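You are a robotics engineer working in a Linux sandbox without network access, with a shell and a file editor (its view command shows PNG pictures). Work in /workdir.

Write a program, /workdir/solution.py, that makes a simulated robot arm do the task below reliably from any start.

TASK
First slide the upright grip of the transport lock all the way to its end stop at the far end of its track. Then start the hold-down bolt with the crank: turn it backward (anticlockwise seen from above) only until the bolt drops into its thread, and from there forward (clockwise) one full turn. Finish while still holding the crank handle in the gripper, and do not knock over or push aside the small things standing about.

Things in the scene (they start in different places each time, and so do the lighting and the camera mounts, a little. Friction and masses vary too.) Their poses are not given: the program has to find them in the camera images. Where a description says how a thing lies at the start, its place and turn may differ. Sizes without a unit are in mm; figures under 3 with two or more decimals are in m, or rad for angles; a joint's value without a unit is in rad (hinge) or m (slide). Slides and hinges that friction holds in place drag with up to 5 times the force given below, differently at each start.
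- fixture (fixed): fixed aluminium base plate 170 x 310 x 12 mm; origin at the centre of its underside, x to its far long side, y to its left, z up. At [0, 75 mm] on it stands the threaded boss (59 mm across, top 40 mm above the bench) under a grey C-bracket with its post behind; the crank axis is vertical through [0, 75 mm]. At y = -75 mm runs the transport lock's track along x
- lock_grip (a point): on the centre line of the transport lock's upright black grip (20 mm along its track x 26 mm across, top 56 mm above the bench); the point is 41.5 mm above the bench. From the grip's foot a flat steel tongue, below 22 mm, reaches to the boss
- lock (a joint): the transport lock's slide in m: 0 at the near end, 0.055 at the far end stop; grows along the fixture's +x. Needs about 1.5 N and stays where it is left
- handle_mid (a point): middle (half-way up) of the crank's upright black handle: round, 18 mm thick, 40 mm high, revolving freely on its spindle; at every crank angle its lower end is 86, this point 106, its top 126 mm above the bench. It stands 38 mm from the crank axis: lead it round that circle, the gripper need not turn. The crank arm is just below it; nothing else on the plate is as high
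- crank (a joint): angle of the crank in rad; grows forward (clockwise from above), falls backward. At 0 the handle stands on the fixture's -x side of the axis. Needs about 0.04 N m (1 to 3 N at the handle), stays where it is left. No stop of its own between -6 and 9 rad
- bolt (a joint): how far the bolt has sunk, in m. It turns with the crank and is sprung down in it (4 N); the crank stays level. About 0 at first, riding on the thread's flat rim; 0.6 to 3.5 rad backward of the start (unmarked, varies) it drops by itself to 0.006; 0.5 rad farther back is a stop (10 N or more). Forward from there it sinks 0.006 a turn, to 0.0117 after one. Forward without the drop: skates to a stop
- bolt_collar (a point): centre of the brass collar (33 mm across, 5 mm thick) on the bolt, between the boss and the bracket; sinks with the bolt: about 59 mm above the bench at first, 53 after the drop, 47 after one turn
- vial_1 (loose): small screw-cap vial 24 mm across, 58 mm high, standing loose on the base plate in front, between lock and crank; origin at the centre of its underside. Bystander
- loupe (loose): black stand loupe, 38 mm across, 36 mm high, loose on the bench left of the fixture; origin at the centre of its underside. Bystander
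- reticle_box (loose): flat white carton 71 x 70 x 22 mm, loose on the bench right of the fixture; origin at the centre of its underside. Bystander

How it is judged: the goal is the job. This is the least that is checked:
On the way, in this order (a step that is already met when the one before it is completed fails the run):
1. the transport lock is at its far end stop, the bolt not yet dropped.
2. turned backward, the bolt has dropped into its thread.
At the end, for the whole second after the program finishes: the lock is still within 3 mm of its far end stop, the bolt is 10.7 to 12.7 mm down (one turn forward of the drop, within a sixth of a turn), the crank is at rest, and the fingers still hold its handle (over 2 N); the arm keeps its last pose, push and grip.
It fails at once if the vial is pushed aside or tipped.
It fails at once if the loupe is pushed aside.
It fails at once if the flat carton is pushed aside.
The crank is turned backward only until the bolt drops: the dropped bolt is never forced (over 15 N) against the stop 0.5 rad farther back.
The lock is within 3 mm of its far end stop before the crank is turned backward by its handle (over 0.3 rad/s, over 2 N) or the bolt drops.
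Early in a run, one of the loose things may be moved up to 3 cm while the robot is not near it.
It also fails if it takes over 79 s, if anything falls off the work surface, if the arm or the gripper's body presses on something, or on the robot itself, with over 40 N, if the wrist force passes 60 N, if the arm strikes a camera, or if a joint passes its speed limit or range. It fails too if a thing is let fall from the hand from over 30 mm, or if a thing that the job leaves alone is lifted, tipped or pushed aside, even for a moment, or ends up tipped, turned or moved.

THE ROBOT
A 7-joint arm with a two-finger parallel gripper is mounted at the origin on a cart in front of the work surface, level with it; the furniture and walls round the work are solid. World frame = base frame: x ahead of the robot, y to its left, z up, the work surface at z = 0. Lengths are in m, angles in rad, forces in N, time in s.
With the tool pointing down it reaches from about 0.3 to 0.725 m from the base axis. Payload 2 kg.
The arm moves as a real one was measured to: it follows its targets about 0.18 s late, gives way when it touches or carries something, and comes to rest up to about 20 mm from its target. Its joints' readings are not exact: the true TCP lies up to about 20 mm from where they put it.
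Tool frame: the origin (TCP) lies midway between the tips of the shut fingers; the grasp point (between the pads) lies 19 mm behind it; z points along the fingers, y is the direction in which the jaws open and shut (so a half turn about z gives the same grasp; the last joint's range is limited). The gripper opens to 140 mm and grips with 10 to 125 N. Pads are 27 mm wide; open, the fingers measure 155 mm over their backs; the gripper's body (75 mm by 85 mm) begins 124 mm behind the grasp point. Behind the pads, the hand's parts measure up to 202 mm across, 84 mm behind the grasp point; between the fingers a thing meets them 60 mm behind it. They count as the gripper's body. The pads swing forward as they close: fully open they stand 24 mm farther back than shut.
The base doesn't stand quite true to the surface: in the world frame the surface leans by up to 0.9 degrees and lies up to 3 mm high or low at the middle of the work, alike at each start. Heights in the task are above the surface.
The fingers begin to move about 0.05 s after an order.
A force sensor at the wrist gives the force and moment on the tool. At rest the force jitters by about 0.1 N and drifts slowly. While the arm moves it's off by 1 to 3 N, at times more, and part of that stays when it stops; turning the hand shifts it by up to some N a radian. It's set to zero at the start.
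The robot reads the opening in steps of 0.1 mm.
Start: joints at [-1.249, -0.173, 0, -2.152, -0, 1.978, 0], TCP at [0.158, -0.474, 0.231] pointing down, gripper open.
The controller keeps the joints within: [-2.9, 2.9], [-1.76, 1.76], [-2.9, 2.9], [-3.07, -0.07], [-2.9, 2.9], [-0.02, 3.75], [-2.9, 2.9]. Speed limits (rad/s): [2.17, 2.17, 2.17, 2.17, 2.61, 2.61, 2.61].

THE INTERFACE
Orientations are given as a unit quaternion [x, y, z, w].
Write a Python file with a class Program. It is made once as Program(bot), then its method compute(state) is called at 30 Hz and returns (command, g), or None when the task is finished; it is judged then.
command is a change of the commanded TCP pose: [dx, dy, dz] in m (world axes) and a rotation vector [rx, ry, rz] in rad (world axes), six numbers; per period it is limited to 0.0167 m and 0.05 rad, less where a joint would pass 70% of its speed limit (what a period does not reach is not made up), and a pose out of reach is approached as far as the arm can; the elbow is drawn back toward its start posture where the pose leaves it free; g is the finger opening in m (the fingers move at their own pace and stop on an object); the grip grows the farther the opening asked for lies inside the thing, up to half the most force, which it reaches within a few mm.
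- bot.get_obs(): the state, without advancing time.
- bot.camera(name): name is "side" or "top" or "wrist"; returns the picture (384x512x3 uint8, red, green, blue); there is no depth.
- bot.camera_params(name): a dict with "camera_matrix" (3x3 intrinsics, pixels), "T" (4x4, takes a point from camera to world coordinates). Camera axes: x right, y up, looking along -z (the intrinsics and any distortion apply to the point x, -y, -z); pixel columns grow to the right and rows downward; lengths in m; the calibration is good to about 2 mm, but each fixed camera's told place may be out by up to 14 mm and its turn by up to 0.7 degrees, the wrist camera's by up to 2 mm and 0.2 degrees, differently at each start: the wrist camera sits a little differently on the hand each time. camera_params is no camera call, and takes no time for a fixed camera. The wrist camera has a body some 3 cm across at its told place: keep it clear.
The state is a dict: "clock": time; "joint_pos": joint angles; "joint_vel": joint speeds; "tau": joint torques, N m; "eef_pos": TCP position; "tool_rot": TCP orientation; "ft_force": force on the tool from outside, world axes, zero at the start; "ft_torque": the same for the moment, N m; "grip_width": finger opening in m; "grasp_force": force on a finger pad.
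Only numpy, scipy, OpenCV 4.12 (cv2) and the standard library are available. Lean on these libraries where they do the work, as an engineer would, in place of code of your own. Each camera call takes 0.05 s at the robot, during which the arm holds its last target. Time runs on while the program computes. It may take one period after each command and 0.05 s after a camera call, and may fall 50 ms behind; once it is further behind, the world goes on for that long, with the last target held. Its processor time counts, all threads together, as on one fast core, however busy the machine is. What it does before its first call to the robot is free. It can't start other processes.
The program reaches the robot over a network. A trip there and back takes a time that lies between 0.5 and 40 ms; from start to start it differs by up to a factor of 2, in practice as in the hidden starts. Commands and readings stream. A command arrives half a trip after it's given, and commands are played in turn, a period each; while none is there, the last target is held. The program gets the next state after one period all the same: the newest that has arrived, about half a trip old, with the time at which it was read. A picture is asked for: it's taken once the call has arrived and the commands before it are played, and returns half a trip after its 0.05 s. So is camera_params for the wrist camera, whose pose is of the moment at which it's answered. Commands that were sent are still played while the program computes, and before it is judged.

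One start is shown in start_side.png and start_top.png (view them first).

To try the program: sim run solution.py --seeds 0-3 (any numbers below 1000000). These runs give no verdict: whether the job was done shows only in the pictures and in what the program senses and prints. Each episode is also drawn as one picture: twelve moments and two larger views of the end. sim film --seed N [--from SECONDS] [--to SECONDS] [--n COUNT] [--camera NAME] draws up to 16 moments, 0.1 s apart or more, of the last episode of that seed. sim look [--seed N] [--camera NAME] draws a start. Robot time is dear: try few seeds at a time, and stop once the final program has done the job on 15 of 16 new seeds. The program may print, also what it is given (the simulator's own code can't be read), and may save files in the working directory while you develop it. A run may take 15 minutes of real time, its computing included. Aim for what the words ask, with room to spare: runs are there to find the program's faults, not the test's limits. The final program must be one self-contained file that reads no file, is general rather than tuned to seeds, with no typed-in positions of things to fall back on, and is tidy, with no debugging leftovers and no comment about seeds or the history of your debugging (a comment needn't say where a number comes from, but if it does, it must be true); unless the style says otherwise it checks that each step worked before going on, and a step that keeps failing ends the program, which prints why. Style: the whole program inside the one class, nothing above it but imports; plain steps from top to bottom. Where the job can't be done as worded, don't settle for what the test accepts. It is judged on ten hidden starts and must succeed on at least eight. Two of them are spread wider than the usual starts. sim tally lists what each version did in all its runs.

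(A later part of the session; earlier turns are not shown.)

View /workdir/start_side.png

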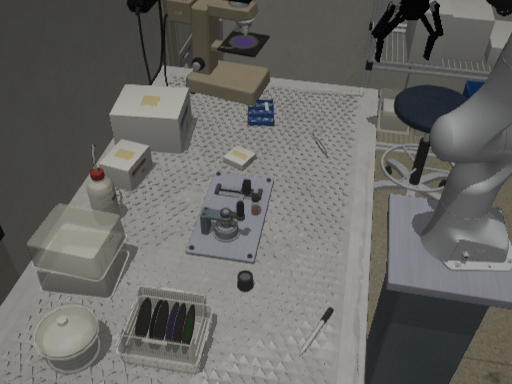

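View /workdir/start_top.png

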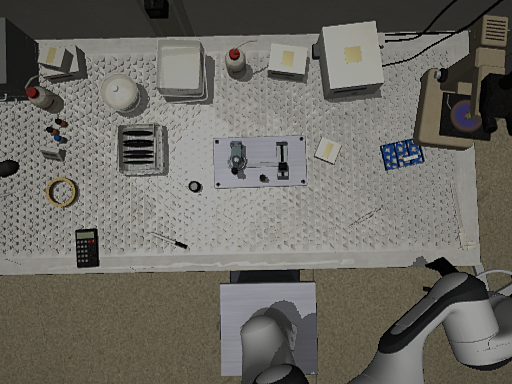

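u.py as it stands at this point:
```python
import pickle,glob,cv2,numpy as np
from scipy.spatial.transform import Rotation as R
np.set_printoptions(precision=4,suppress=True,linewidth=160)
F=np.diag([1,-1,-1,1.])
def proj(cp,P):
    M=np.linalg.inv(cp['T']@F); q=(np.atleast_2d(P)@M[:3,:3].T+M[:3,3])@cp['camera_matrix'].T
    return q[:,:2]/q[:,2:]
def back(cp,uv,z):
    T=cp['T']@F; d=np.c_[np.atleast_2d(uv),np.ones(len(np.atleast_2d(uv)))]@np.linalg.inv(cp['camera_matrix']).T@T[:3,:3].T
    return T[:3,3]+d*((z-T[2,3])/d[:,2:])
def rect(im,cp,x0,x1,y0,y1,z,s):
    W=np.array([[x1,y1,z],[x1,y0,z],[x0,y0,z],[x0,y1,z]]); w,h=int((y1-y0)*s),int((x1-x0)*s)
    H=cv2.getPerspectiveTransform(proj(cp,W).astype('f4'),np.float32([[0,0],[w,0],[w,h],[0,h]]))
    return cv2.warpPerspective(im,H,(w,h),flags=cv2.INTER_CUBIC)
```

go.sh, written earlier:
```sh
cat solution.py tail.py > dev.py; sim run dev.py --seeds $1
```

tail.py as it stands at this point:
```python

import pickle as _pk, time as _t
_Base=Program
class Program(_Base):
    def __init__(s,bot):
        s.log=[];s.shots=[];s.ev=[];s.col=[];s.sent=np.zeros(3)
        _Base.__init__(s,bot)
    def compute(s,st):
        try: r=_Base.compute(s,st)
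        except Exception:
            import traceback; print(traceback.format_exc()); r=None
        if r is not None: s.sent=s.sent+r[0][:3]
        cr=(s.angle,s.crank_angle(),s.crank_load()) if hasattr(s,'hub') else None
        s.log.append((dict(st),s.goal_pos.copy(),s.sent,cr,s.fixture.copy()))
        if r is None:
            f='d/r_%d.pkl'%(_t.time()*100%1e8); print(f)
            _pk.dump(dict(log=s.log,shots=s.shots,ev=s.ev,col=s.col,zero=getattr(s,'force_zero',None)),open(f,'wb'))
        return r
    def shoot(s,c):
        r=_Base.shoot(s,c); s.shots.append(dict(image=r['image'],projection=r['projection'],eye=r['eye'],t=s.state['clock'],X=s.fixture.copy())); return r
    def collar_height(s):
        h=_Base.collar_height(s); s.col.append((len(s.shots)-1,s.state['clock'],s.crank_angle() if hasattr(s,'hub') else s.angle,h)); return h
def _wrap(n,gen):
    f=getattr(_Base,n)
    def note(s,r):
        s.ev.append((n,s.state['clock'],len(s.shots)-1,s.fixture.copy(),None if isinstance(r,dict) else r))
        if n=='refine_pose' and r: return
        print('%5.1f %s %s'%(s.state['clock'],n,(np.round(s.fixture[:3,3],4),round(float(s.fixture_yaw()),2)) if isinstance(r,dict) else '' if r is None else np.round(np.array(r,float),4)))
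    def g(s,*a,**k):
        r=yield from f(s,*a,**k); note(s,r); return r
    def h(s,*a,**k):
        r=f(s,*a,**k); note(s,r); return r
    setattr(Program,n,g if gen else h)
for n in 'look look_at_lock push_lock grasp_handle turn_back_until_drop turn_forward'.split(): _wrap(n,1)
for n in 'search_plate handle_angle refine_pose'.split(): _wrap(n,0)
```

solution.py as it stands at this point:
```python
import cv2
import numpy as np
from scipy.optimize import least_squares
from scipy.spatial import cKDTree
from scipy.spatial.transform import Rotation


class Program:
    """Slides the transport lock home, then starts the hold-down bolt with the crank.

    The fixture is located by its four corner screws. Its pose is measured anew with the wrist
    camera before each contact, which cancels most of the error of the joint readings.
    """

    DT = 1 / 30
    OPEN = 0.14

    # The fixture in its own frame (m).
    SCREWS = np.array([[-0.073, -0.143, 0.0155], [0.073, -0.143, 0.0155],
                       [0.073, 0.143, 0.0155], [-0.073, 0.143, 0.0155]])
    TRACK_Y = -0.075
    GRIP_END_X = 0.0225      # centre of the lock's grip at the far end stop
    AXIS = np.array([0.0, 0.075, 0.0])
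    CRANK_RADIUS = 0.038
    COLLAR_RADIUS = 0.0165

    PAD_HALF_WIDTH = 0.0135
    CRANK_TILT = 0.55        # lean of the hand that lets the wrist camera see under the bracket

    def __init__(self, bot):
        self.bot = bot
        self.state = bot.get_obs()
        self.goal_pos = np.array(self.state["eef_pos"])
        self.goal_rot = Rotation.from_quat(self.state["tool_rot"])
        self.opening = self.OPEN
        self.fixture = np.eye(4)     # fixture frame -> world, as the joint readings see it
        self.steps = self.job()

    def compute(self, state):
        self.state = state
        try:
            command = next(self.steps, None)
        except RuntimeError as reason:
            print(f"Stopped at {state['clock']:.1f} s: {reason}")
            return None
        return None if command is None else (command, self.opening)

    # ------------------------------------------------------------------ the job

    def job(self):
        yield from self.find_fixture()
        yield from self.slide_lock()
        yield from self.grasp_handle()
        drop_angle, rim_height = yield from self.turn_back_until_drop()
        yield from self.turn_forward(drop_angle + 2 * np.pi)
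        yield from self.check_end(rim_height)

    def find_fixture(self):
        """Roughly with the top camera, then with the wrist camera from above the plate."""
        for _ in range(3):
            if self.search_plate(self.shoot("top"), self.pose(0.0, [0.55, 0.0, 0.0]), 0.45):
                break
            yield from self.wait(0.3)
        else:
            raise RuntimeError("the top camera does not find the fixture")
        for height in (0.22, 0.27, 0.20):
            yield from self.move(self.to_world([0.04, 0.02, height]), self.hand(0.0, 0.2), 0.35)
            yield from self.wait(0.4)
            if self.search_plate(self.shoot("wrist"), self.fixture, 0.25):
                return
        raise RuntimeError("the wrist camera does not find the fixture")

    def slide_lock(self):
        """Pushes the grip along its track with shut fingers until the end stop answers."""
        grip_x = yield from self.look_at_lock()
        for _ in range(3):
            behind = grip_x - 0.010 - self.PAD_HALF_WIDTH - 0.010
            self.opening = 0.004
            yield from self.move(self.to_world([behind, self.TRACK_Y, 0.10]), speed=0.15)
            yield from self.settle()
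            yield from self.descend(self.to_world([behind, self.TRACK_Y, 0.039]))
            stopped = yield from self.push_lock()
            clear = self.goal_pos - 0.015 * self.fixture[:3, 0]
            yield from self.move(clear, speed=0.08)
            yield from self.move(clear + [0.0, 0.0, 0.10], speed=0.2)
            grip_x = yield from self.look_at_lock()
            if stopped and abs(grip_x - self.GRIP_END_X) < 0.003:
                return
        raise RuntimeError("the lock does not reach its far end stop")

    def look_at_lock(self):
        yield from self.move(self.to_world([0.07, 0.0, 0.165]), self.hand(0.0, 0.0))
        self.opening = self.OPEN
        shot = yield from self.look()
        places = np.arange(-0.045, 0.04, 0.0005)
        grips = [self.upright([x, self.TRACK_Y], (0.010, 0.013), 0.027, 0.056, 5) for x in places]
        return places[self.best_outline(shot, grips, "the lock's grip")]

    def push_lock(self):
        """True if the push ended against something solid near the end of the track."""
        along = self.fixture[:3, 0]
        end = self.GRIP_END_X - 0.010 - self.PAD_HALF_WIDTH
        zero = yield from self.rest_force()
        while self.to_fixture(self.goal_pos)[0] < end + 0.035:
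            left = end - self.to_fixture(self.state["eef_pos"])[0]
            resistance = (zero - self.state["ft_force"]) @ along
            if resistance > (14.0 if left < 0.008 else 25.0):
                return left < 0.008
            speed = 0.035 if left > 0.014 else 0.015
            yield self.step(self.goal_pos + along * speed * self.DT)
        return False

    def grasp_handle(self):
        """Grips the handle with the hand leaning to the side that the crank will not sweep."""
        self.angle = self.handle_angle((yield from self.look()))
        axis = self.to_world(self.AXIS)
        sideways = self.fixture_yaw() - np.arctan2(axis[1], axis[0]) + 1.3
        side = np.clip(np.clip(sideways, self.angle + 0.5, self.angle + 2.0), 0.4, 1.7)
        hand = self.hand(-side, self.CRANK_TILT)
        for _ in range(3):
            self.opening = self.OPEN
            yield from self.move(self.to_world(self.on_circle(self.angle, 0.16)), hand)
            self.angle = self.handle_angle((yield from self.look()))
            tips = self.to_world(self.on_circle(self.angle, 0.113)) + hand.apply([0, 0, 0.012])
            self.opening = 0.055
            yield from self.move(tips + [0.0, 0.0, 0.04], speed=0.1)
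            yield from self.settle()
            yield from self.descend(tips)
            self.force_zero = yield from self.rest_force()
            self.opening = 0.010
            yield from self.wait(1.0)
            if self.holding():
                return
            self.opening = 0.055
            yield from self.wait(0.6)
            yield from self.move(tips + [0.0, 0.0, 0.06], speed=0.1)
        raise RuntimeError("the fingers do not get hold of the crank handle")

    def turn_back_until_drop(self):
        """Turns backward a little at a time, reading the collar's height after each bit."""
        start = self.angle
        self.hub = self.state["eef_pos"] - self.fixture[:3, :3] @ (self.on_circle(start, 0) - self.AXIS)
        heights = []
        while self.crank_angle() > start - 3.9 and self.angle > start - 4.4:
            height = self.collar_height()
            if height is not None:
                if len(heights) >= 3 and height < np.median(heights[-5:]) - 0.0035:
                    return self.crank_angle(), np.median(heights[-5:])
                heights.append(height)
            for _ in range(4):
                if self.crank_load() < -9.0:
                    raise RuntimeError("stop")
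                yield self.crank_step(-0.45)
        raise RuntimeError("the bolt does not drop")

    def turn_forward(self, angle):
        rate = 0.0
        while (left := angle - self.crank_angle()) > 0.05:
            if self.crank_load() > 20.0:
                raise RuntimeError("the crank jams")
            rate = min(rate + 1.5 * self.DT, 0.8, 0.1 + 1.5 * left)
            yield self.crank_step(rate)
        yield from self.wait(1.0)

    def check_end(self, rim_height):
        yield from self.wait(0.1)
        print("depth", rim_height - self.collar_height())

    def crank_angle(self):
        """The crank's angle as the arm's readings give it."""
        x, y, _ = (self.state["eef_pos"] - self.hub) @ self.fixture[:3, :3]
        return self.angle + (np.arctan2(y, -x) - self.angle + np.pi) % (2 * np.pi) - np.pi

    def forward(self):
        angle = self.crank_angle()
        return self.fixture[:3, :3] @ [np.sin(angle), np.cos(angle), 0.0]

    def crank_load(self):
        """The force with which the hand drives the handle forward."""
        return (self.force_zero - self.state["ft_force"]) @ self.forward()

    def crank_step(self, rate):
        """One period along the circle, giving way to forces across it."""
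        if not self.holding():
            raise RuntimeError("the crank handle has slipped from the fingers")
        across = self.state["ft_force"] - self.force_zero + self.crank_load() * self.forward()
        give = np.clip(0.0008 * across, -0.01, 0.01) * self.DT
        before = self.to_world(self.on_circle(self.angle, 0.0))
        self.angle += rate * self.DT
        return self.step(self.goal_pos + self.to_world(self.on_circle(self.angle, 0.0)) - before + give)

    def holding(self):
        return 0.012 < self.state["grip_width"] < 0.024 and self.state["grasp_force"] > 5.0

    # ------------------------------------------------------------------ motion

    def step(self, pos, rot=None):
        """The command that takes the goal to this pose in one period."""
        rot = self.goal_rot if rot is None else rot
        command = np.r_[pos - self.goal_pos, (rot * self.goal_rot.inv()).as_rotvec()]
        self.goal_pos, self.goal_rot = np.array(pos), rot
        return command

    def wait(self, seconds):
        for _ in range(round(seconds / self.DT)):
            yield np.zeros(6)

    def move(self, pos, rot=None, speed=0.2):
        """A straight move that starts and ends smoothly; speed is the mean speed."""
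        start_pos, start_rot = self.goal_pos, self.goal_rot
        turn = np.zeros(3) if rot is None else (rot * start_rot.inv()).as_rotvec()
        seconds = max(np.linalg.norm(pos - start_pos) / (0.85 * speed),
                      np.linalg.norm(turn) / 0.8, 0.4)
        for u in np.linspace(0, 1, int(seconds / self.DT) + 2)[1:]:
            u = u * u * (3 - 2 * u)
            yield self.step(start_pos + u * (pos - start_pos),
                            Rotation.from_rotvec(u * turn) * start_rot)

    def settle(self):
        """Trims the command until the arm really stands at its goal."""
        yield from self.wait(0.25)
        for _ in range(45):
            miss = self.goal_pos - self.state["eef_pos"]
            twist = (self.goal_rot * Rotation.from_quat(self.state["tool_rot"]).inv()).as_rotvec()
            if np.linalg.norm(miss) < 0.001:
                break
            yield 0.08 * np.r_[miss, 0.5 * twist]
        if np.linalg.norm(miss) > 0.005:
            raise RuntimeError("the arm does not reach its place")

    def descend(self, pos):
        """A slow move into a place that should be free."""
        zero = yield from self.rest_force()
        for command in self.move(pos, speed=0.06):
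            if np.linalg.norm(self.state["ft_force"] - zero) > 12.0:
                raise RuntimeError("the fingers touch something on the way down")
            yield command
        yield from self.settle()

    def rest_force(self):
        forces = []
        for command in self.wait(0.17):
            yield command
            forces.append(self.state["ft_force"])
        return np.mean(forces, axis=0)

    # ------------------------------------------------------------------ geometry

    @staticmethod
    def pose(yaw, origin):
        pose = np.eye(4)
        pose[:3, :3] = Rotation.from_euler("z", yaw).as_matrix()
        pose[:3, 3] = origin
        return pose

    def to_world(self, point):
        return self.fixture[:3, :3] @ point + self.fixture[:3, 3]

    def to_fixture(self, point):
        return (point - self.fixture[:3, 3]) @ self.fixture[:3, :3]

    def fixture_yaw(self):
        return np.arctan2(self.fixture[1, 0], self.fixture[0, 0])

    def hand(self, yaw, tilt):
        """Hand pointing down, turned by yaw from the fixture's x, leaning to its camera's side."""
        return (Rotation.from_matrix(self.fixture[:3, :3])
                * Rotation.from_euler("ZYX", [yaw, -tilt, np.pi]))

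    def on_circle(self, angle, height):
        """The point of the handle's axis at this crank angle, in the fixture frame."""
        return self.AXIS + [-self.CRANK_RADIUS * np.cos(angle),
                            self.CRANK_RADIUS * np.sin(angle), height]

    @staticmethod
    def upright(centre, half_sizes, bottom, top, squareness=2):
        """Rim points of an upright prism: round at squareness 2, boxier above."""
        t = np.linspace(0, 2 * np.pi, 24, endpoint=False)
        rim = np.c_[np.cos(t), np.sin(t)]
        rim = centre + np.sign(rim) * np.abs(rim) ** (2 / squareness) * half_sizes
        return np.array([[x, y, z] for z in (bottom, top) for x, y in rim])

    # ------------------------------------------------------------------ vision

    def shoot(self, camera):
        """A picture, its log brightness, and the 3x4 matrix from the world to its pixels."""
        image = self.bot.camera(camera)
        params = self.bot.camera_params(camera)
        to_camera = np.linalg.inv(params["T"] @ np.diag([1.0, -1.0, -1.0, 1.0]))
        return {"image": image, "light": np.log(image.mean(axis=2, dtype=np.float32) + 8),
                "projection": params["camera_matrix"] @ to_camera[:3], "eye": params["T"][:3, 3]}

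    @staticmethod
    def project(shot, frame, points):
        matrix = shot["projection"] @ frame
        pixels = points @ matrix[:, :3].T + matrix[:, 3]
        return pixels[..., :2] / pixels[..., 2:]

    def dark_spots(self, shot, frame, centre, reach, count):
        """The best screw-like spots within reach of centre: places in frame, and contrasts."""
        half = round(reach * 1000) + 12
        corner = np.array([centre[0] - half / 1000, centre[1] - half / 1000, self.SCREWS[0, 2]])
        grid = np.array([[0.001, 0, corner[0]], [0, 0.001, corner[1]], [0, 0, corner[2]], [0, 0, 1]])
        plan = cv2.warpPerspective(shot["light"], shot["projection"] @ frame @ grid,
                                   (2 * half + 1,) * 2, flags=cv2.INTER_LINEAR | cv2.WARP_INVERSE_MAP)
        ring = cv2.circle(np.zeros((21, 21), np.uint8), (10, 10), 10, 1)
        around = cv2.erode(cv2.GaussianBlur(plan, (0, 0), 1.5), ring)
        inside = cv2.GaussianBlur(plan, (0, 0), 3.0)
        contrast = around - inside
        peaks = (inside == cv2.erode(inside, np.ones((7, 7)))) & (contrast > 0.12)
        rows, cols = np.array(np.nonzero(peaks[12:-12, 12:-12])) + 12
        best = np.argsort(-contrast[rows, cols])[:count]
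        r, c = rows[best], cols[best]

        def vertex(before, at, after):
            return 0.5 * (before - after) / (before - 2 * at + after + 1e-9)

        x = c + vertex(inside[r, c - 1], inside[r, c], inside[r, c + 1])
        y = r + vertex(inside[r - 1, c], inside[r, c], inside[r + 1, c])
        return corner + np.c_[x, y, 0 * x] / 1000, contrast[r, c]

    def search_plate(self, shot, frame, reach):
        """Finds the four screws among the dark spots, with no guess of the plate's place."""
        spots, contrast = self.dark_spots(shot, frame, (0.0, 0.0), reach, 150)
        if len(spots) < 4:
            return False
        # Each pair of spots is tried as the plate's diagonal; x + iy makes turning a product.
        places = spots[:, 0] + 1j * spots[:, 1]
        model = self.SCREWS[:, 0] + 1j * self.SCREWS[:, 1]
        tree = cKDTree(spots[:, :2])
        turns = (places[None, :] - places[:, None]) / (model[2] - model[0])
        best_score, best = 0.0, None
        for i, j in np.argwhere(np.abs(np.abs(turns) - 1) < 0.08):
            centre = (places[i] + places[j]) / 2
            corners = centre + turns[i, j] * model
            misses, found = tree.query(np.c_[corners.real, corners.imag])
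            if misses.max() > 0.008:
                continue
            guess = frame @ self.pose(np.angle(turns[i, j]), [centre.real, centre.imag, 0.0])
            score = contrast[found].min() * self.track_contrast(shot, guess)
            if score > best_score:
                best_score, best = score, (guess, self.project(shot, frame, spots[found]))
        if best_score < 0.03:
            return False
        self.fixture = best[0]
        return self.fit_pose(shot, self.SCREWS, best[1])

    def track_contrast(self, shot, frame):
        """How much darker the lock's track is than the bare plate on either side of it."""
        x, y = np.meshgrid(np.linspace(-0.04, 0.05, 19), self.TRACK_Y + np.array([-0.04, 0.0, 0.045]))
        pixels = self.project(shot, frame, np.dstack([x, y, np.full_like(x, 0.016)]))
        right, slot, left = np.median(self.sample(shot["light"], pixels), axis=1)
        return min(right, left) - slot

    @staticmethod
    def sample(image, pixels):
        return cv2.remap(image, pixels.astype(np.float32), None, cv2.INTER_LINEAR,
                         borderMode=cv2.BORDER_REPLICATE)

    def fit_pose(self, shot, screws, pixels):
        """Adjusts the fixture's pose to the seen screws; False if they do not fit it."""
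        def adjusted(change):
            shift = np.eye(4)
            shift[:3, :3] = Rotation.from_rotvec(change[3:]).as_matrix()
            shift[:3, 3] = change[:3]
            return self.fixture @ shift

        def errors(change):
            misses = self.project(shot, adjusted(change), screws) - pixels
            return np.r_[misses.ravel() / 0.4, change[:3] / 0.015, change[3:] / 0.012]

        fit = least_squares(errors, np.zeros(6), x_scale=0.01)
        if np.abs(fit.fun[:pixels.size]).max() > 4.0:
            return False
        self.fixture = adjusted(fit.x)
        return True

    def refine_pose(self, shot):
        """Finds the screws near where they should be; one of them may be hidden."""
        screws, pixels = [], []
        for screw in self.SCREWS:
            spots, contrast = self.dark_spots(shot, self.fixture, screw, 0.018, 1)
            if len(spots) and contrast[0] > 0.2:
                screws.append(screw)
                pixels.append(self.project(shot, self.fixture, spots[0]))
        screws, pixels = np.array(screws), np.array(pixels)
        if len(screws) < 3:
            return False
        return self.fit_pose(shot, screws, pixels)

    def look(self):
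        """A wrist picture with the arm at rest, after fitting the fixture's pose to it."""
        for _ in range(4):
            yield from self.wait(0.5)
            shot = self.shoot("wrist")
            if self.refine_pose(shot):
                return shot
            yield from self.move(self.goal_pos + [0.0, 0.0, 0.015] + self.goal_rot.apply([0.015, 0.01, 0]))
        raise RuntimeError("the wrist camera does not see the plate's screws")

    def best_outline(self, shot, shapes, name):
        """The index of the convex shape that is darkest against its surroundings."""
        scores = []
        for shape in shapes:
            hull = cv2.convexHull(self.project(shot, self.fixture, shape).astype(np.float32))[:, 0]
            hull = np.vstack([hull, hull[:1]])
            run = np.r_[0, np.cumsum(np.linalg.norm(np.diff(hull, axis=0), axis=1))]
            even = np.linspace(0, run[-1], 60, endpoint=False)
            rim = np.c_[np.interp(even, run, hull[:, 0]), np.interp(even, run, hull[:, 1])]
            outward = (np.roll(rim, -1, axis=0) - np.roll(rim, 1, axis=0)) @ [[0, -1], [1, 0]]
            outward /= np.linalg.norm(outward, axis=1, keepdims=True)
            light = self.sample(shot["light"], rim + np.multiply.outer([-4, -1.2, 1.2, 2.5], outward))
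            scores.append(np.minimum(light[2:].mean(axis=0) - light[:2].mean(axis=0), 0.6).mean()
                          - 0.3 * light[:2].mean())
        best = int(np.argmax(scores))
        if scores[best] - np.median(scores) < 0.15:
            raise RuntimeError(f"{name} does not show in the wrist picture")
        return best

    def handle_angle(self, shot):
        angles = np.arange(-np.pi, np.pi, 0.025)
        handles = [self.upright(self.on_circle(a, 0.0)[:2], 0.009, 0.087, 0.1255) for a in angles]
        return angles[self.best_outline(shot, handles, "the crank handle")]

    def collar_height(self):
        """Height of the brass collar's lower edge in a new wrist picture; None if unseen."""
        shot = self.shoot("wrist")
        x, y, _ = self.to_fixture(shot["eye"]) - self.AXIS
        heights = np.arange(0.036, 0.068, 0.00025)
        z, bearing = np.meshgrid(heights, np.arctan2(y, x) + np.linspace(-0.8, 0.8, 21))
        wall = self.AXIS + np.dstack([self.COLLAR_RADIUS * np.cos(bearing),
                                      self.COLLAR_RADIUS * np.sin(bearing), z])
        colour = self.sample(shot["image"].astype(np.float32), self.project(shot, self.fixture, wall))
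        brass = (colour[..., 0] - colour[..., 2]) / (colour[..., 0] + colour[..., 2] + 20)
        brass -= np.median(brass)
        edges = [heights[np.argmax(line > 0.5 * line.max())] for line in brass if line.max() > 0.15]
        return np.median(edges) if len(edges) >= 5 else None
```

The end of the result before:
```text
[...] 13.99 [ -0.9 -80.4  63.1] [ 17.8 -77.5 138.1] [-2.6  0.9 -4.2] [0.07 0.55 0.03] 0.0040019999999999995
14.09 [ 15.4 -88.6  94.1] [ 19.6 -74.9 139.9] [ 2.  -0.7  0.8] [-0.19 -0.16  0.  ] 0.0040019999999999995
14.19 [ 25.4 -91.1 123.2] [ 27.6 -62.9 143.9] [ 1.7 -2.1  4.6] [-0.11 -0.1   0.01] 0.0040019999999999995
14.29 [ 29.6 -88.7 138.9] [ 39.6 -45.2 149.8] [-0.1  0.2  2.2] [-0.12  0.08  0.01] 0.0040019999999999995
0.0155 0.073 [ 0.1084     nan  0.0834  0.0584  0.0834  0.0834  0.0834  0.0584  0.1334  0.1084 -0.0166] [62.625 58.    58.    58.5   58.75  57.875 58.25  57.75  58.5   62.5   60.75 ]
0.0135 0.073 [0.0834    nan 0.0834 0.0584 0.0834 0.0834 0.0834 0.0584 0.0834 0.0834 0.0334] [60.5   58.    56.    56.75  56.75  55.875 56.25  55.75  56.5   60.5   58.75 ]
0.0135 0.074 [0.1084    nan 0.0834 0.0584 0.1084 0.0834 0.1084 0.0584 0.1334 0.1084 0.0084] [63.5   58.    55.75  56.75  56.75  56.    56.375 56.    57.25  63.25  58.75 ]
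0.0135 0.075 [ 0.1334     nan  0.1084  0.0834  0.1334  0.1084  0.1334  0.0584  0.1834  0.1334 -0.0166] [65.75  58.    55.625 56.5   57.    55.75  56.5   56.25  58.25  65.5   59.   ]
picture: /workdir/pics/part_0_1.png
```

```bash
cd /workdir; cat > t3.py <<'E'
from u import *
import sys
D=pickle.load(open(sys.argv[1],'rb'));L=D['log']
for x in L[:700:10]:
    st=x[0]; print(round(st['clock'],1),np.round(st['joint_vel']/[2.17,2.17,2.17,2.17,2.61,2.61,2.61],2),np.round((L[0][1]+x[2]-x[1])*1e3,1),np.round((x[1]-st['eef_pos'])*1e3,1))
E
python3 t3.py d/r_21868811.pkl
```

View /workdir/pics/part_0_1.png

```text
0.0 [-0. -0.  0.  0.  0.  0.  0.] [ 0.2  0.3 -0. ] [ 0.2  0.3 -0. ]
0.5 [ 0.03 -0.01  0.01 -0.03 -0.    0.   -0.04] [ 0.2  0.3 -0. ] [17.4 32.6 -0.3]
0.8 [ 0.12 -0.2   0.06 -0.2   0.05  0.   -0.13] [ 0.2  0.3 -0. ] [31.5 68.8  2.1]
1.1 [ 0.24 -0.27  0.08 -0.24  0.09 -0.   -0.16] [ 0.2  0.3 -0. ] [36.  84.1 -2.9]
1.5 [ 0.35 -0.18  0.12 -0.15  0.11  0.   -0.12] [ 0.2  0.3 -0. ] [40.9 85.2 -4.6]
1.8 [ 0.36  0.02  0.13 -0.    0.08  0.1  -0.1 ] [ 0.2  0.3 -0. ] [45.  80.1 -5.5]
2.1 [ 0.26  0.22  0.09  0.14 -0.    0.12 -0.11] [ 0.2  0.3 -0. ] [49.8 71.8 -3.7]
2.5 [ 0.15  0.28  0.04  0.22 -0.05  0.06 -0.09] [ 0.2  0.3 -0. ] [38.9 47.2 -3.8]
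2.8 [ 0.08  0.16  0.    0.13 -0.05  0.01 -0.03] [ 0.2  0.3 -0. ] [18.5 12.9  0.9]
3.1 [ 0.06  0.01 -0.06  0.01 -0.01 -0.   -0.  ] [ 0.2  0.3 -0. ] [ 9.1 -0.3  3.6]
3.5 [ 0.02  0.14 -0.    0.15 -0.24 -0.02  0.12] [ 0.2  0.3 -0. ] [ 47.2  -6.  -23.8]
3.9 [ 0.08  0.33 -0.06  0.29 -0.09 -0.06  0.05] [ 0.2  0.3 -0. ] [14.2 -1.6 -7. ]
4.2 [ 0.04  0.   -0.04  0.03  0.   -0.02 -0.  ] [ 0.2  0.3 -0. ] [-1.3 -2.7  9.6]
4.6 [ 0.01 -0.   -0.05 -0.   -0.    0.    0.  ] [ 0.2  0.3 -0. ] [ -9.8 -27.8  -4.2]
5.0 [-0.02 -0.04 -0.1  -0.13 -0.    0.06 -0.09] [ 0.2  0.3 -0. ] [-13.8 -40.5 -10.6]
5.3 [-0.06 -0.04 -0.08 -0.14  0.01  0.09 -0.11] [ 0.2  0.3 -0. ] [-13.2 -31.   -8.2]
5.6 [-0.03 -0.02 -0.04 -0.07  0.01  0.04 -0.06] [ 0.2  0.3 -0. ] [-5.1 -5.4  1.7]
6.0 [ 0.   -0.01 -0.   -0.    0.   -0.    0.  ] [-0.1  1.   1.3] [-1.2  3.   5.2]
6.3 [ 0.   -0.02 -0.   -0.01  0.01  0.   -0.01] [-1.2  3.1  4.3] [-1.3  2.2  2.4]
6.6 [ 0.   -0.01  0.   -0.02  0.    0.01 -0.  ] [-1.7  4.1  4.9] [-0.1  0.5 -0.4]
7.0 [ 0.    0.    0.   -0.01 -0.    0.01  0.  ] [-1.7  4.1  4.9] [ 0.8 -0.7 -6.5]
7.3 [ 0.    0.   -0.01 -0.05  0.    0.06 -0.  ] [-1.7  4.1  4.9] [  3.3  -1.  -21.2]
7.6 [ 0.    0.06 -0.01 -0.03 -0.    0.07  0.  ] [-1.7  4.1  4.9] [  5.8  -1.5 -23.1]
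8.0 [ 0.    0.04 -0.   -0.   -0.    0.04 -0.  ] [-1.7  4.1  4.9] [  5.7  -1.8 -10. ]
8.3 [ 0.  0. -0.  0.  0.  0. -0.] [-0.3  3.7  3.8] [ 5.5 -1.8 -4.7]
8.6 [ 0.    0.01 -0.01 -0.    0.    0.01 -0.  ] [3.7 2.4 0.1] [ 4.4 -1.1 -4.1]
9.0 [ 0.    0.01 -0.   -0.   -0.    0.01 -0.  ] [ 6.9  2.  -1.3] [ 3.7 -0.1  0.4]
9.3 [ 0.01  0.   -0.    0.01 -0.    0.    0.  ] [ 9.5  2.  -0.2] [ 2.4 -0.2  1.3]
9.6 [ 0.    0.01 -0.    0.01 -0.   -0.   -0.  ] [10.   1.9  0.1] [-0.2  0.5  0.1]
10.0 [ 0.02  0.02  0.    0.03  0.    0.   -0.  ] [10.   1.9  0.1] [ 4.1  6.4 -0.2]
10.3 [ 0.01  0.01 -0.    0.02 -0.   -0.01 -0.  ] [10.   1.9  0.1] [ 9.5 13.  -0.3]
10.6 [ 0.02  0.03 -0.    0.04 -0.   -0.01  0.  ] [10.   1.9  0.1] [11.2 15.1 -0.3]
11.0 [ 0.01  0.02 -0.    0.03  0.   -0.03  0.01] [10.   1.9  0.1] [14.7 19.2 -0.4]
11.3 [ 0.01  0.02 -0.01  0.03 -0.01 -0.03  0.01] [10.   1.9  0.1] [21.7 27.  -0.6]
11.6 [ 0.02  0.02 -0.01  0.04 -0.01 -0.04  0.01] [10.   1.9  0.1] [28.4 34.8 -0.8]
12.0 [ 0.06  0.08  0.    0.11 -0.    0.    0.04] [10.   1.9  0.1] [21.7 27.  -0.8]
12.3 [ 0.  0.  0.  0.  0.  0. -0.] [10.   1.9  0.1] [15.6 20.3 -0.8]
12.6 [ 0.    0.01  0.    0.02 -0.   -0.01  0.  ] [10.   1.9  0.1] [18.9 23.9 -0.8]
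13.0 [ 0.    0.01 -0.    0.01  0.   -0.02  0.  ] [10.   1.9  0.1] [22.2 27.6 -0.9]
13.3 [ 0.  0. -0.  0.  0.  0.  0.] [10.   1.9  0.1] [14.9 19.4 -1. ]
13.6 [-0.  0.  0.  0. -0. -0. -0.] [10.   1.9  0.1] [12.7 17.1 25. ]
14.0 [-0.   -0.09 -0.    0.12 -0.   -0.18  0.  ] [10.   1.9  0.1] [11.  17.6 79.3]
14.3 [ 0.04 -0.07  0.   -0.    0.01 -0.05  0.01] [10.   1.9  0.1] [-26.1  36.5   9.8]
14.6 [ 0.12 -0.02  0.06  0.01 -0.   -0.02  0.14] [10.   1.9  0.1] [-25.2  30.   16.8]
15.0 [ 0.   -0.01 -0.01 -0.   -0.   -0.    0.  ] [10.   1.9  0.1] [-14.1  -6.8   7.2]
15.4 [-0. -0. -0. -0. -0.  0.  0.] [10.   1.9  0.1] [-15.   -3.2   7.1]
15.7 [ 0. -0. -0. -0. -0. -0. -0.] [10.   1.9  0.1] [-15.2  -2.7   7.1]
16.2 [ 0.01 -0.   -0.   -0.    0.    0.    0.08] [10.   1.9  0.1] [-23.4  -3.6   6.5]
16.5 [ 0.04 -0.14 -0.01 -0.22 -0.07  0.15  0.34] [10.   1.9  0.1] [-33.9  -9.2   4.8]
16.8 [ 0.05 -0.19  0.01 -0.29 -0.19  0.15  0.57] [10.   1.9  0.1] [-40.   -9.3   4. ]
17.2 [ 0.   -0.15  0.12 -0.21 -0.24  0.03  0.71] [10.   1.9  0.1] [-35.8  -9.1   3.8]
17.5 [-0.04 -0.06  0.15 -0.1  -0.15 -0.03  0.6 ] [10.   1.9  0.1] [-29.8 -16.6   4.8]
17.8 [ 0.   -0.    0.1  -0.   -0.05 -0.11  0.39] [10.   1.9  0.1] [-20.8 -14.4   7. ]
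18.2 [ 0.    0.    0.01  0.   -0.01 -0.03  0.11] [10.   1.9  0.1] [-12.2  -8.3   6.4]
18.5 [ 0.02 -0.   -0.01 -0.   -0.01 -0.    0.01] [10.   1.9  0.1] [-10.8  -6.8   5.9]
18.9 [ 0.01 -0.   -0.02 -0.   -0.02  0.    0.01] [10.   1.9  0.1] [-7.  -9.  -5.9]
19.3 [ 0.02  0.04 -0.03  0.   -0.03 -0.    0.02] [10.   1.9  0.1] [-7.  -0.4 -4.2]
19.6 [ 0.03 -0.   -0.02 -0.   -0.    0.    0.01] [6.4 2.4 0.1] [-6.3  0.3  0.2]
19.9 [ 0.03  0.   -0.02 -0.01  0.   -0.    0.02] [2.2 1.5 0.7] [-3.8 -1.7  1.8]
20.3 [ 0.02 -0.02 -0.02 -0.02 -0.    0.01  0.  ] [0.7 0.7 3.1] [-0.8 -0.2  3. ]
20.6 [ 0.02 -0.02 -0.02 -0.01 -0.    0.01  0.  ] [0.5 0.8 4.1] [ 0.1  0.5 -0.2]
20.9 [ 0.01 -0.   -0.01 -0.02 -0.02  0.02  0.02] [0.5 0.8 4.1] [  0.5   0.9 -13. ]
21.3 [ 0.    0.05 -0.01 -0.04 -0.06  0.05  0.07] [0.5 0.8 4.1] [  2.    3.4 -23.7]
21.6 [ 0.01  0.04 -0.02 -0.   -0.02  0.02  0.02] [0.5 0.8 4.1] [ 3.1  4.2 -7.6]
21.9 [ 0.01 -0.   -0.01  0.   -0.    0.    0.01] [2.4 3.2 1.4] [ 3.4  4.  -4.8]
22.3 [ 0.01  0.02 -0.01 -0.   -0.01  0.01  0.01] [ 4.9  5.6 -1.8] [ 2.9  2.2 -2.4]
22.6 [ 0.01  0.01 -0.01  0.01 -0.    0.   -0.  ] [ 7.3  7.1 -1.7] [2.9 1.6 1.5]
22.9 [ 0.01  0.01 -0.01  0.01 -0.   -0.    0.  ] [ 8.5  7.6 -0.8] [ 0.3 -0.3  0.8]
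23.3 [ 0.01  0.   -0.01 -0.   -0.    0.    0.  ] [ 8.5  7.6 -0.8] [-0.5 -1.1  0.6]
23.6 [ 0.01  0.   -0.01  0.   -0.    0.   -0.  ] [ 8.5  7.6 -0.8] [-0.4 -0.8  0.4]
```

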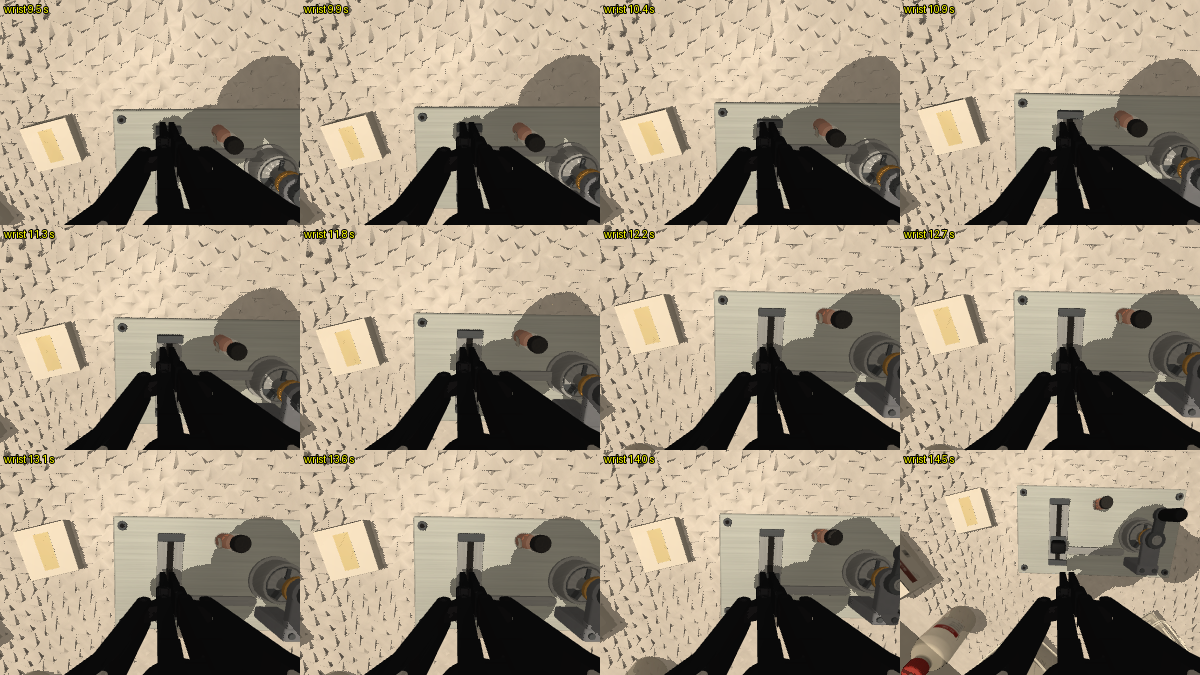

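```bash
cd /workdir; python3 - <<'E'
s=open('solution.py').read()
s=s.replace("0.0155]","0.0135]")
a=s.index("    def slide_lock");b=s.index("    # ------------------------------------------------------------------ geometry")
s=s[:a]+'''    def slide_lock(self):
        """Pushes the grip along its track with shut fingers, then looks where it stands."""
        grip_x = yield from self.look_at_lock()
        for end_force in (18.0, 26.0, 32.0):
            self.opening = 0.004
            behind = grip_x - self.PUSH_OFFSET - 0.012
            yield from self.descend(self.to_world([behind, self.TRACK_Y, 0.039]), self.hand(0, 0), 0.055)
            stopped = yield from self.push_lock(end_force)
            clear = self.state["eef_pos"] - 0.014 * self.fixture[:3, 0]
            yield from self.move(clear, speed=0.1)
            yield from self.wait(0.3)
            yield from self.move(clear + [0.0, 0.0, 0.10])
            grip_x = yield from self.look_at_lock()
            if stopped and grip_x > self.GRIP_END_X - 0.0025:
                return
        raise RuntimeError("the lock does not reach its far end stop")

    def look_at_lock(self):
        """Where the grip stands along the track."""
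        yield from self.move(self.to_world([0.07, 0.0, 0.165]), self.hand(0, 0))
        self.opening = self.OPEN
        shot = yield from self.look()
        places = np.arange(-0.045, 0.04, 0.0005)
        grips = [self.upright([x, self.TRACK_Y], (0.010, 0.013), 0.027, 0.056, 5) for x in places]
        return places[self.best_outline(shot, grips, "the lock's grip")]

    def push_lock(self, end_force):
        """True if the push met the end stop. Resistance short of the end is a tight spot."""
        along = self.fixture[:3, 0]
        end = self.GRIP_END_X - self.PUSH_OFFSET
        zero = yield from self.rest_force()
        while self.to_fixture(self.goal_pos)[0] < end + 0.11:
            left = end - self.to_fixture(self.state["eef_pos"])[0]
            resistance = (zero - self.state["ft_force"]) @ along
            if left < 0.006 and resistance > end_force:
                return True
            if resistance > 35.0 or left < -0.012:
                break
            yield self.step(self.goal_pos + along * 0.035 * self.DT)
        return False

    def grasp_handle(self):
        """Grips the handle with the hand leaning to a side that the crank will not sweep."""
        self.angle = self.handle_angle((yield from self.look()))
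        axis = self.to_world(self.AXIS)
        easy_reach = self.fixture_yaw() - np.arctan2(axis[1], axis[0]) + 1.3
        side = np.clip(np.clip(easy_reach, self.angle + 0.6, self.angle + 2.0), 0.5, 1.7)
        for _ in range(3):
            yield from self.move(self.to_world(self.on_circle(self.angle, 0.16)),
                                 self.hand(-side, self.CRANK_TILT))
            self.opening = self.OPEN
            self.angle = self.handle_angle((yield from self.look()))
            hand = self.hand(-side, self.CRANK_TILT)
            tips = self.to_world(self.on_circle(self.angle, 0.113)) + hand.apply([0, 0, 0.012])
            self.opening = 0.055
            yield from self.descend(tips, hand, 0.04)
            self.force_zero = yield from self.rest_force()
            self.opening = 0.010
            yield from self.wait(1.0)
            if self.holding():
                self.hub = self.state["eef_pos"] - self.crank_arm(self.angle)
                self.lead_angle = self.angle
                return
            self.opening = 0.055
            yield from self.wait(0.6)
            yield from self.move(tips + [0.0, 0.0, 0.06], speed=0.1)
        raise RuntimeError("the fingers do not get hold of the crank handle")

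    def turn_back_until_drop(self):
        """Turns backward bit by bit, reading the collar's height after each bit.

        Returns the crank angle at the drop and the height that the collar had before it.
        """
        start, heights = self.angle, []
        while self.angle > start - 3.9:
            height = self.collar_height()
            if height is not None:
                if len(heights) >= 3 and height < (rim := np.median(heights[-9:])) - 0.0035:
                    angle = self.angle
                    yield from self.ease_crank()
                    height = self.collar_height()
                    if height is not None and height < rim - 0.003:
                        return angle, rim
                else:
                    heights.append(height)
            for _ in range(4):
                if self.crank_load() < -12.0:
                    yield from self.ease_crank()
                    raise RuntimeError("the crank meets a stop, but the bolt was not seen to drop")
                yield self.crank_step(-0.45)
        raise RuntimeError("the bolt does not drop")

    def turn_forward(self, angle):
        rate = 0.0
        while (left := angle - self.angle) > 0.02:
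            rate = min(rate + 2.0 * self.DT, 0.8, 0.1 + 1.5 * left)
            yield self.crank_step(rate)
        yield from self.ease_crank()

    def check_end(self, rim_height):
        yield from self.wait(0.5)
        height = self.collar_height()
        if not self.holding():
            raise RuntimeError("the crank handle has slipped from the fingers")
        if height is None:
            raise RuntimeError("the turn is made, but the collar cannot be seen to confirm it")
        depth = rim_height - height
        if not 0.009 < depth < 0.0145:
            raise RuntimeError(f"after the turn the bolt is {depth * 1000:.1f} mm down")
        print(f"Done: lock at its end stop, bolt about {depth * 1000:.1f} mm down.")

    # ------------------------------------------------------------------ the crank

    def holding(self):
        return 0.011 < self.state["grip_width"] < 0.024 and self.state["grasp_force"] > 5.0

    def crank_arm(self, angle):
        """From the crank's axis to its handle, in world axes."""
        return self.fixture[:3, :3] @ (self.on_circle(angle, 0.0) - self.AXIS)

    def crank_load(self):
        """The force with which the hand drives the handle forward."""
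        forward = self.crank_arm(self.angle + np.pi / 2) / self.CRANK_RADIUS
        return (self.force_zero - self.state["ft_force"]) @ forward

    def crank_step(self, rate):
        """One period of cranking.

        The arm is a soft spring, so its goal leads the handle along the circle's tangent, by
        as much as the crank lags: it pulls round the circle and not across it.
        """
        if not self.holding():
            raise RuntimeError("the crank handle has slipped from the fingers")
        x, y, _ = (self.state["eef_pos"] - self.hub) @ self.fixture[:3, :3]
        self.angle += (np.arctan2(y, -x) - self.angle + np.pi) % (2 * np.pi) - np.pi
        self.lead_angle += rate * self.DT
        if abs(self.lead_angle - self.angle) > 1.7:
            raise RuntimeError("the crank jams")
        ahead = self.angle + 0.15 * rate     # where the crank is when the arm responds
        goal = (self.hub + self.crank_arm(ahead)
                + (self.lead_angle - ahead) * self.crank_arm(ahead + np.pi / 2))
        return self.step(self.goal_pos + np.clip(goal - self.goal_pos, -0.003, 0.003))

    def ease_crank(self):
        """Takes the pull off the handle, so that the crank rests."""
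        for _ in range(12):
            self.lead_angle = self.angle
            yield self.crank_step(0.0)

    # ------------------------------------------------------------------ motion

    def step(self, pos, rot=None):
        """The command that takes the arm's goal to this pose in one period."""
        rot = self.goal_rot if rot is None else rot
        command = np.r_[pos - self.goal_pos, (rot * self.goal_rot.inv()).as_rotvec()]
        self.goal_pos, self.goal_rot = np.array(pos), rot
        return command

    def wait(self, seconds):
        for _ in range(round(seconds / self.DT)):
            yield np.zeros(6)

    def move(self, pos, rot=None, speed=0.15):
        """A straight move that starts and ends smoothly; speed is its mean speed."""
        start_pos, start_rot = self.goal_pos, self.goal_rot
        turn = np.zeros(3) if rot is None else (rot * start_rot.inv()).as_rotvec()
        seconds = max(np.linalg.norm(pos - start_pos) / speed, np.linalg.norm(turn) / 0.6, 0.4)
        for u in np.linspace(0, 1, int(seconds / self.DT) + 2)[1:]:
            u = u * u * (3 - 2 * u)
            yield self.step(start_pos + u * (pos - start_pos),
                            Rotation.from_rotvec(u * turn) * start_rot)

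    def settle(self, pos, rot):
        """Trims the goal until the arm really stands at this pose."""
        yield from self.wait(0.25)
        for _ in range(75):
            miss = pos - self.state["eef_pos"]
            twist = (rot * Rotation.from_quat(self.state["tool_rot"]).inv()).as_rotvec()
            if np.linalg.norm(miss) < 0.0012:
                return
            yield self.step(self.goal_pos + 0.08 * miss,
                            Rotation.from_rotvec(0.04 * twist) * self.goal_rot)
        if np.linalg.norm(miss) > 0.005:
            raise RuntimeError("the arm does not reach its place")

    def descend(self, pos, rot, height):
        """Lines up this high above a place that should be free, then goes slowly down into it."""
        up = height * self.fixture[:3, 2]
        yield from self.move(pos + up, rot)
        yield from self.settle(pos + up, rot)
        zero = yield from self.rest_force()
        for part in (self.move(self.goal_pos - up, speed=0.05), self.settle(pos, rot)):
            for command in part:
                if np.linalg.norm(self.state["ft_force"] - zero) > 10.0:
                    raise RuntimeError("the fingers touch something on the way down")
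                yield command

    def rest_force(self):
        forces = []
        for command in self.wait(0.17):
            yield command
            forces.append(self.state["ft_force"])
        return np.mean(forces, axis=0)

'''+s[b:]
s=s.replace("    PAD_HALF_WIDTH = 0.0135\n","    PUSH_OFFSET = 0.0235     # from the TCP to the centre of the grip that the pads' edges push\n")
s=s.replace("self.hand(0.0, 0.2), 0.35)","self.hand(0, 0.2), 0.28)")
s=s.replace("""as the joint readings see it
""","""as the joint readings see it
        self.angle = 0.0             # of the crank, as measured
        self.lead_angle = 0.0        # of the crank, as asked for
        self.hub = None              # centre of the TCP's circle while the handle is held
        self.force_zero = None
""")
open('solution.py','w').write(s)
t=open('tail.py').read()
t=t.replace("(s.angle,s.crank_angle(),s.crank_load()) if hasattr(s,'hub')","(s.lead_angle,s.angle,s.crank_load()) if s.hub is not None").replace("s.crank_angle() if hasattr(s,'hub') else s.angle","s.angle")
open('tail.py','w').write(t)
E
time bash go.sh 1-3
```

```text
seed 1: ran (49.08 s, 0.17 s of it while the program computed)
  peaks (forces smoothed over 0.04 s; joint_speed as a share of its limit): {'wrist_N': 20.96, 'joint_speed': 0.52}
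  printed:
      0.0 search_plate 1.0
      4.1 search_plate 1.0
      5.1 look (array([0.537 , 0.1168, 0.0067]), 0.84)
      5.1 look_at_lock -0.032
     13.5 push_lock 1.0
     16.6 look (array([0.5366, 0.1164, 0.006 ]), 0.84)
     16.6 look_at_lock 0.022
     17.2 look (array([0.5365, 0.1164, 0.0057]), 0.84)
     17.2 handle_angle 0.0834
     20.7 look (array([0.5345, 0.1235, 0.0091]), 0.85)
     20.7 handle_angle 0.0834
     27.1 grasp_handle 
     37.5 turn_back_until_drop [-2.203   0.0528]
     47.1 turn_forward 
    Stopped at 47.6 s: after the turn the bolt is 8.9 mm down
    d/r_21899360.pkl
seed 2: ran (41.95 s, 0.13 s of it while the program computed)
  peaks (forces smoothed over 0.04 s; joint_speed as a share of its limit): {'wrist_N': 21.92, 'joint_speed': 0.58}
  printed:
      0.0 search_plate 1.0
      3.0 search_plate 1.0
      4.1 look (array([ 0.6381, -0.0218,  0.0051]), -0.28)
      4.1 look_at_lock -0.0195
     12.0 push_lock 1.0
     15.1 look (array([ 0.6373, -0.0231,  0.0052]), -0.28)
     15.1 look_at_lock 0.0225
     15.6 look (array([ 0.637 , -0.0231,  0.0044]), -0.28)
     15.6 handle_angle -0.3416
     18.1 look (array([ 0.6407, -0.0174,  0.0097]), -0.27)
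     18.1 handle_angle -0.3416
     23.6 grasp_handle 
     30.6 turn_back_until_drop [-1.7746  0.0533]
     40.1 turn_forward 
    Stopped at 40.6 s: the turn is made, but the collar cannot be seen to confirm it
    d/r_21899519.pkl
seed 3: ran (46.08 s, 0.12 s of it while the program computed)
  peaks (forces smoothed over 0.04 s; joint_speed as a share of its limit): {'wrist_N': 20.41, 'joint_speed': 0.54}
  printed:
      0.0 search_plate 1.0
      3.0 search_plate 1.0
      4.0 look (array([ 0.5457, -0.1041,  0.0064]), 0.25)
      4.0 look_at_lock -0.03
     12.4 push_lock 1.0
     15.4 look (array([ 0.5451, -0.1033,  0.0067]), 0.25)
     15.4 look_at_lock 0.022
     16.0 look (array([ 0.5451, -0.1033,  0.0065]), 0.25)
     16.0 handle_angle 0.3334
     19.4 look (array([ 0.5496, -0.0975,  0.0073]), 0.26)
     19.4 handle_angle 0.3334
     24.9 grasp_handle 
     34.8 turn_back_until_drop [-1.8768  0.0525]
     44.1 turn_forward 
    Stopped at 44.6 s: the turn is made, but the collar cannot be seen to confirm it
    d/r_21898850.pkl
seed 1 drawn, picture: /workdir/pics/film_7_1.png
seed 2 drawn, picture: /workdir/pics/film_7_2.png
seed 3 drawn, picture: /workdir/pics/film_7_3.png
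3 run

real	1m59.066s
user	0m0.061s
sys	0m0.016s
```

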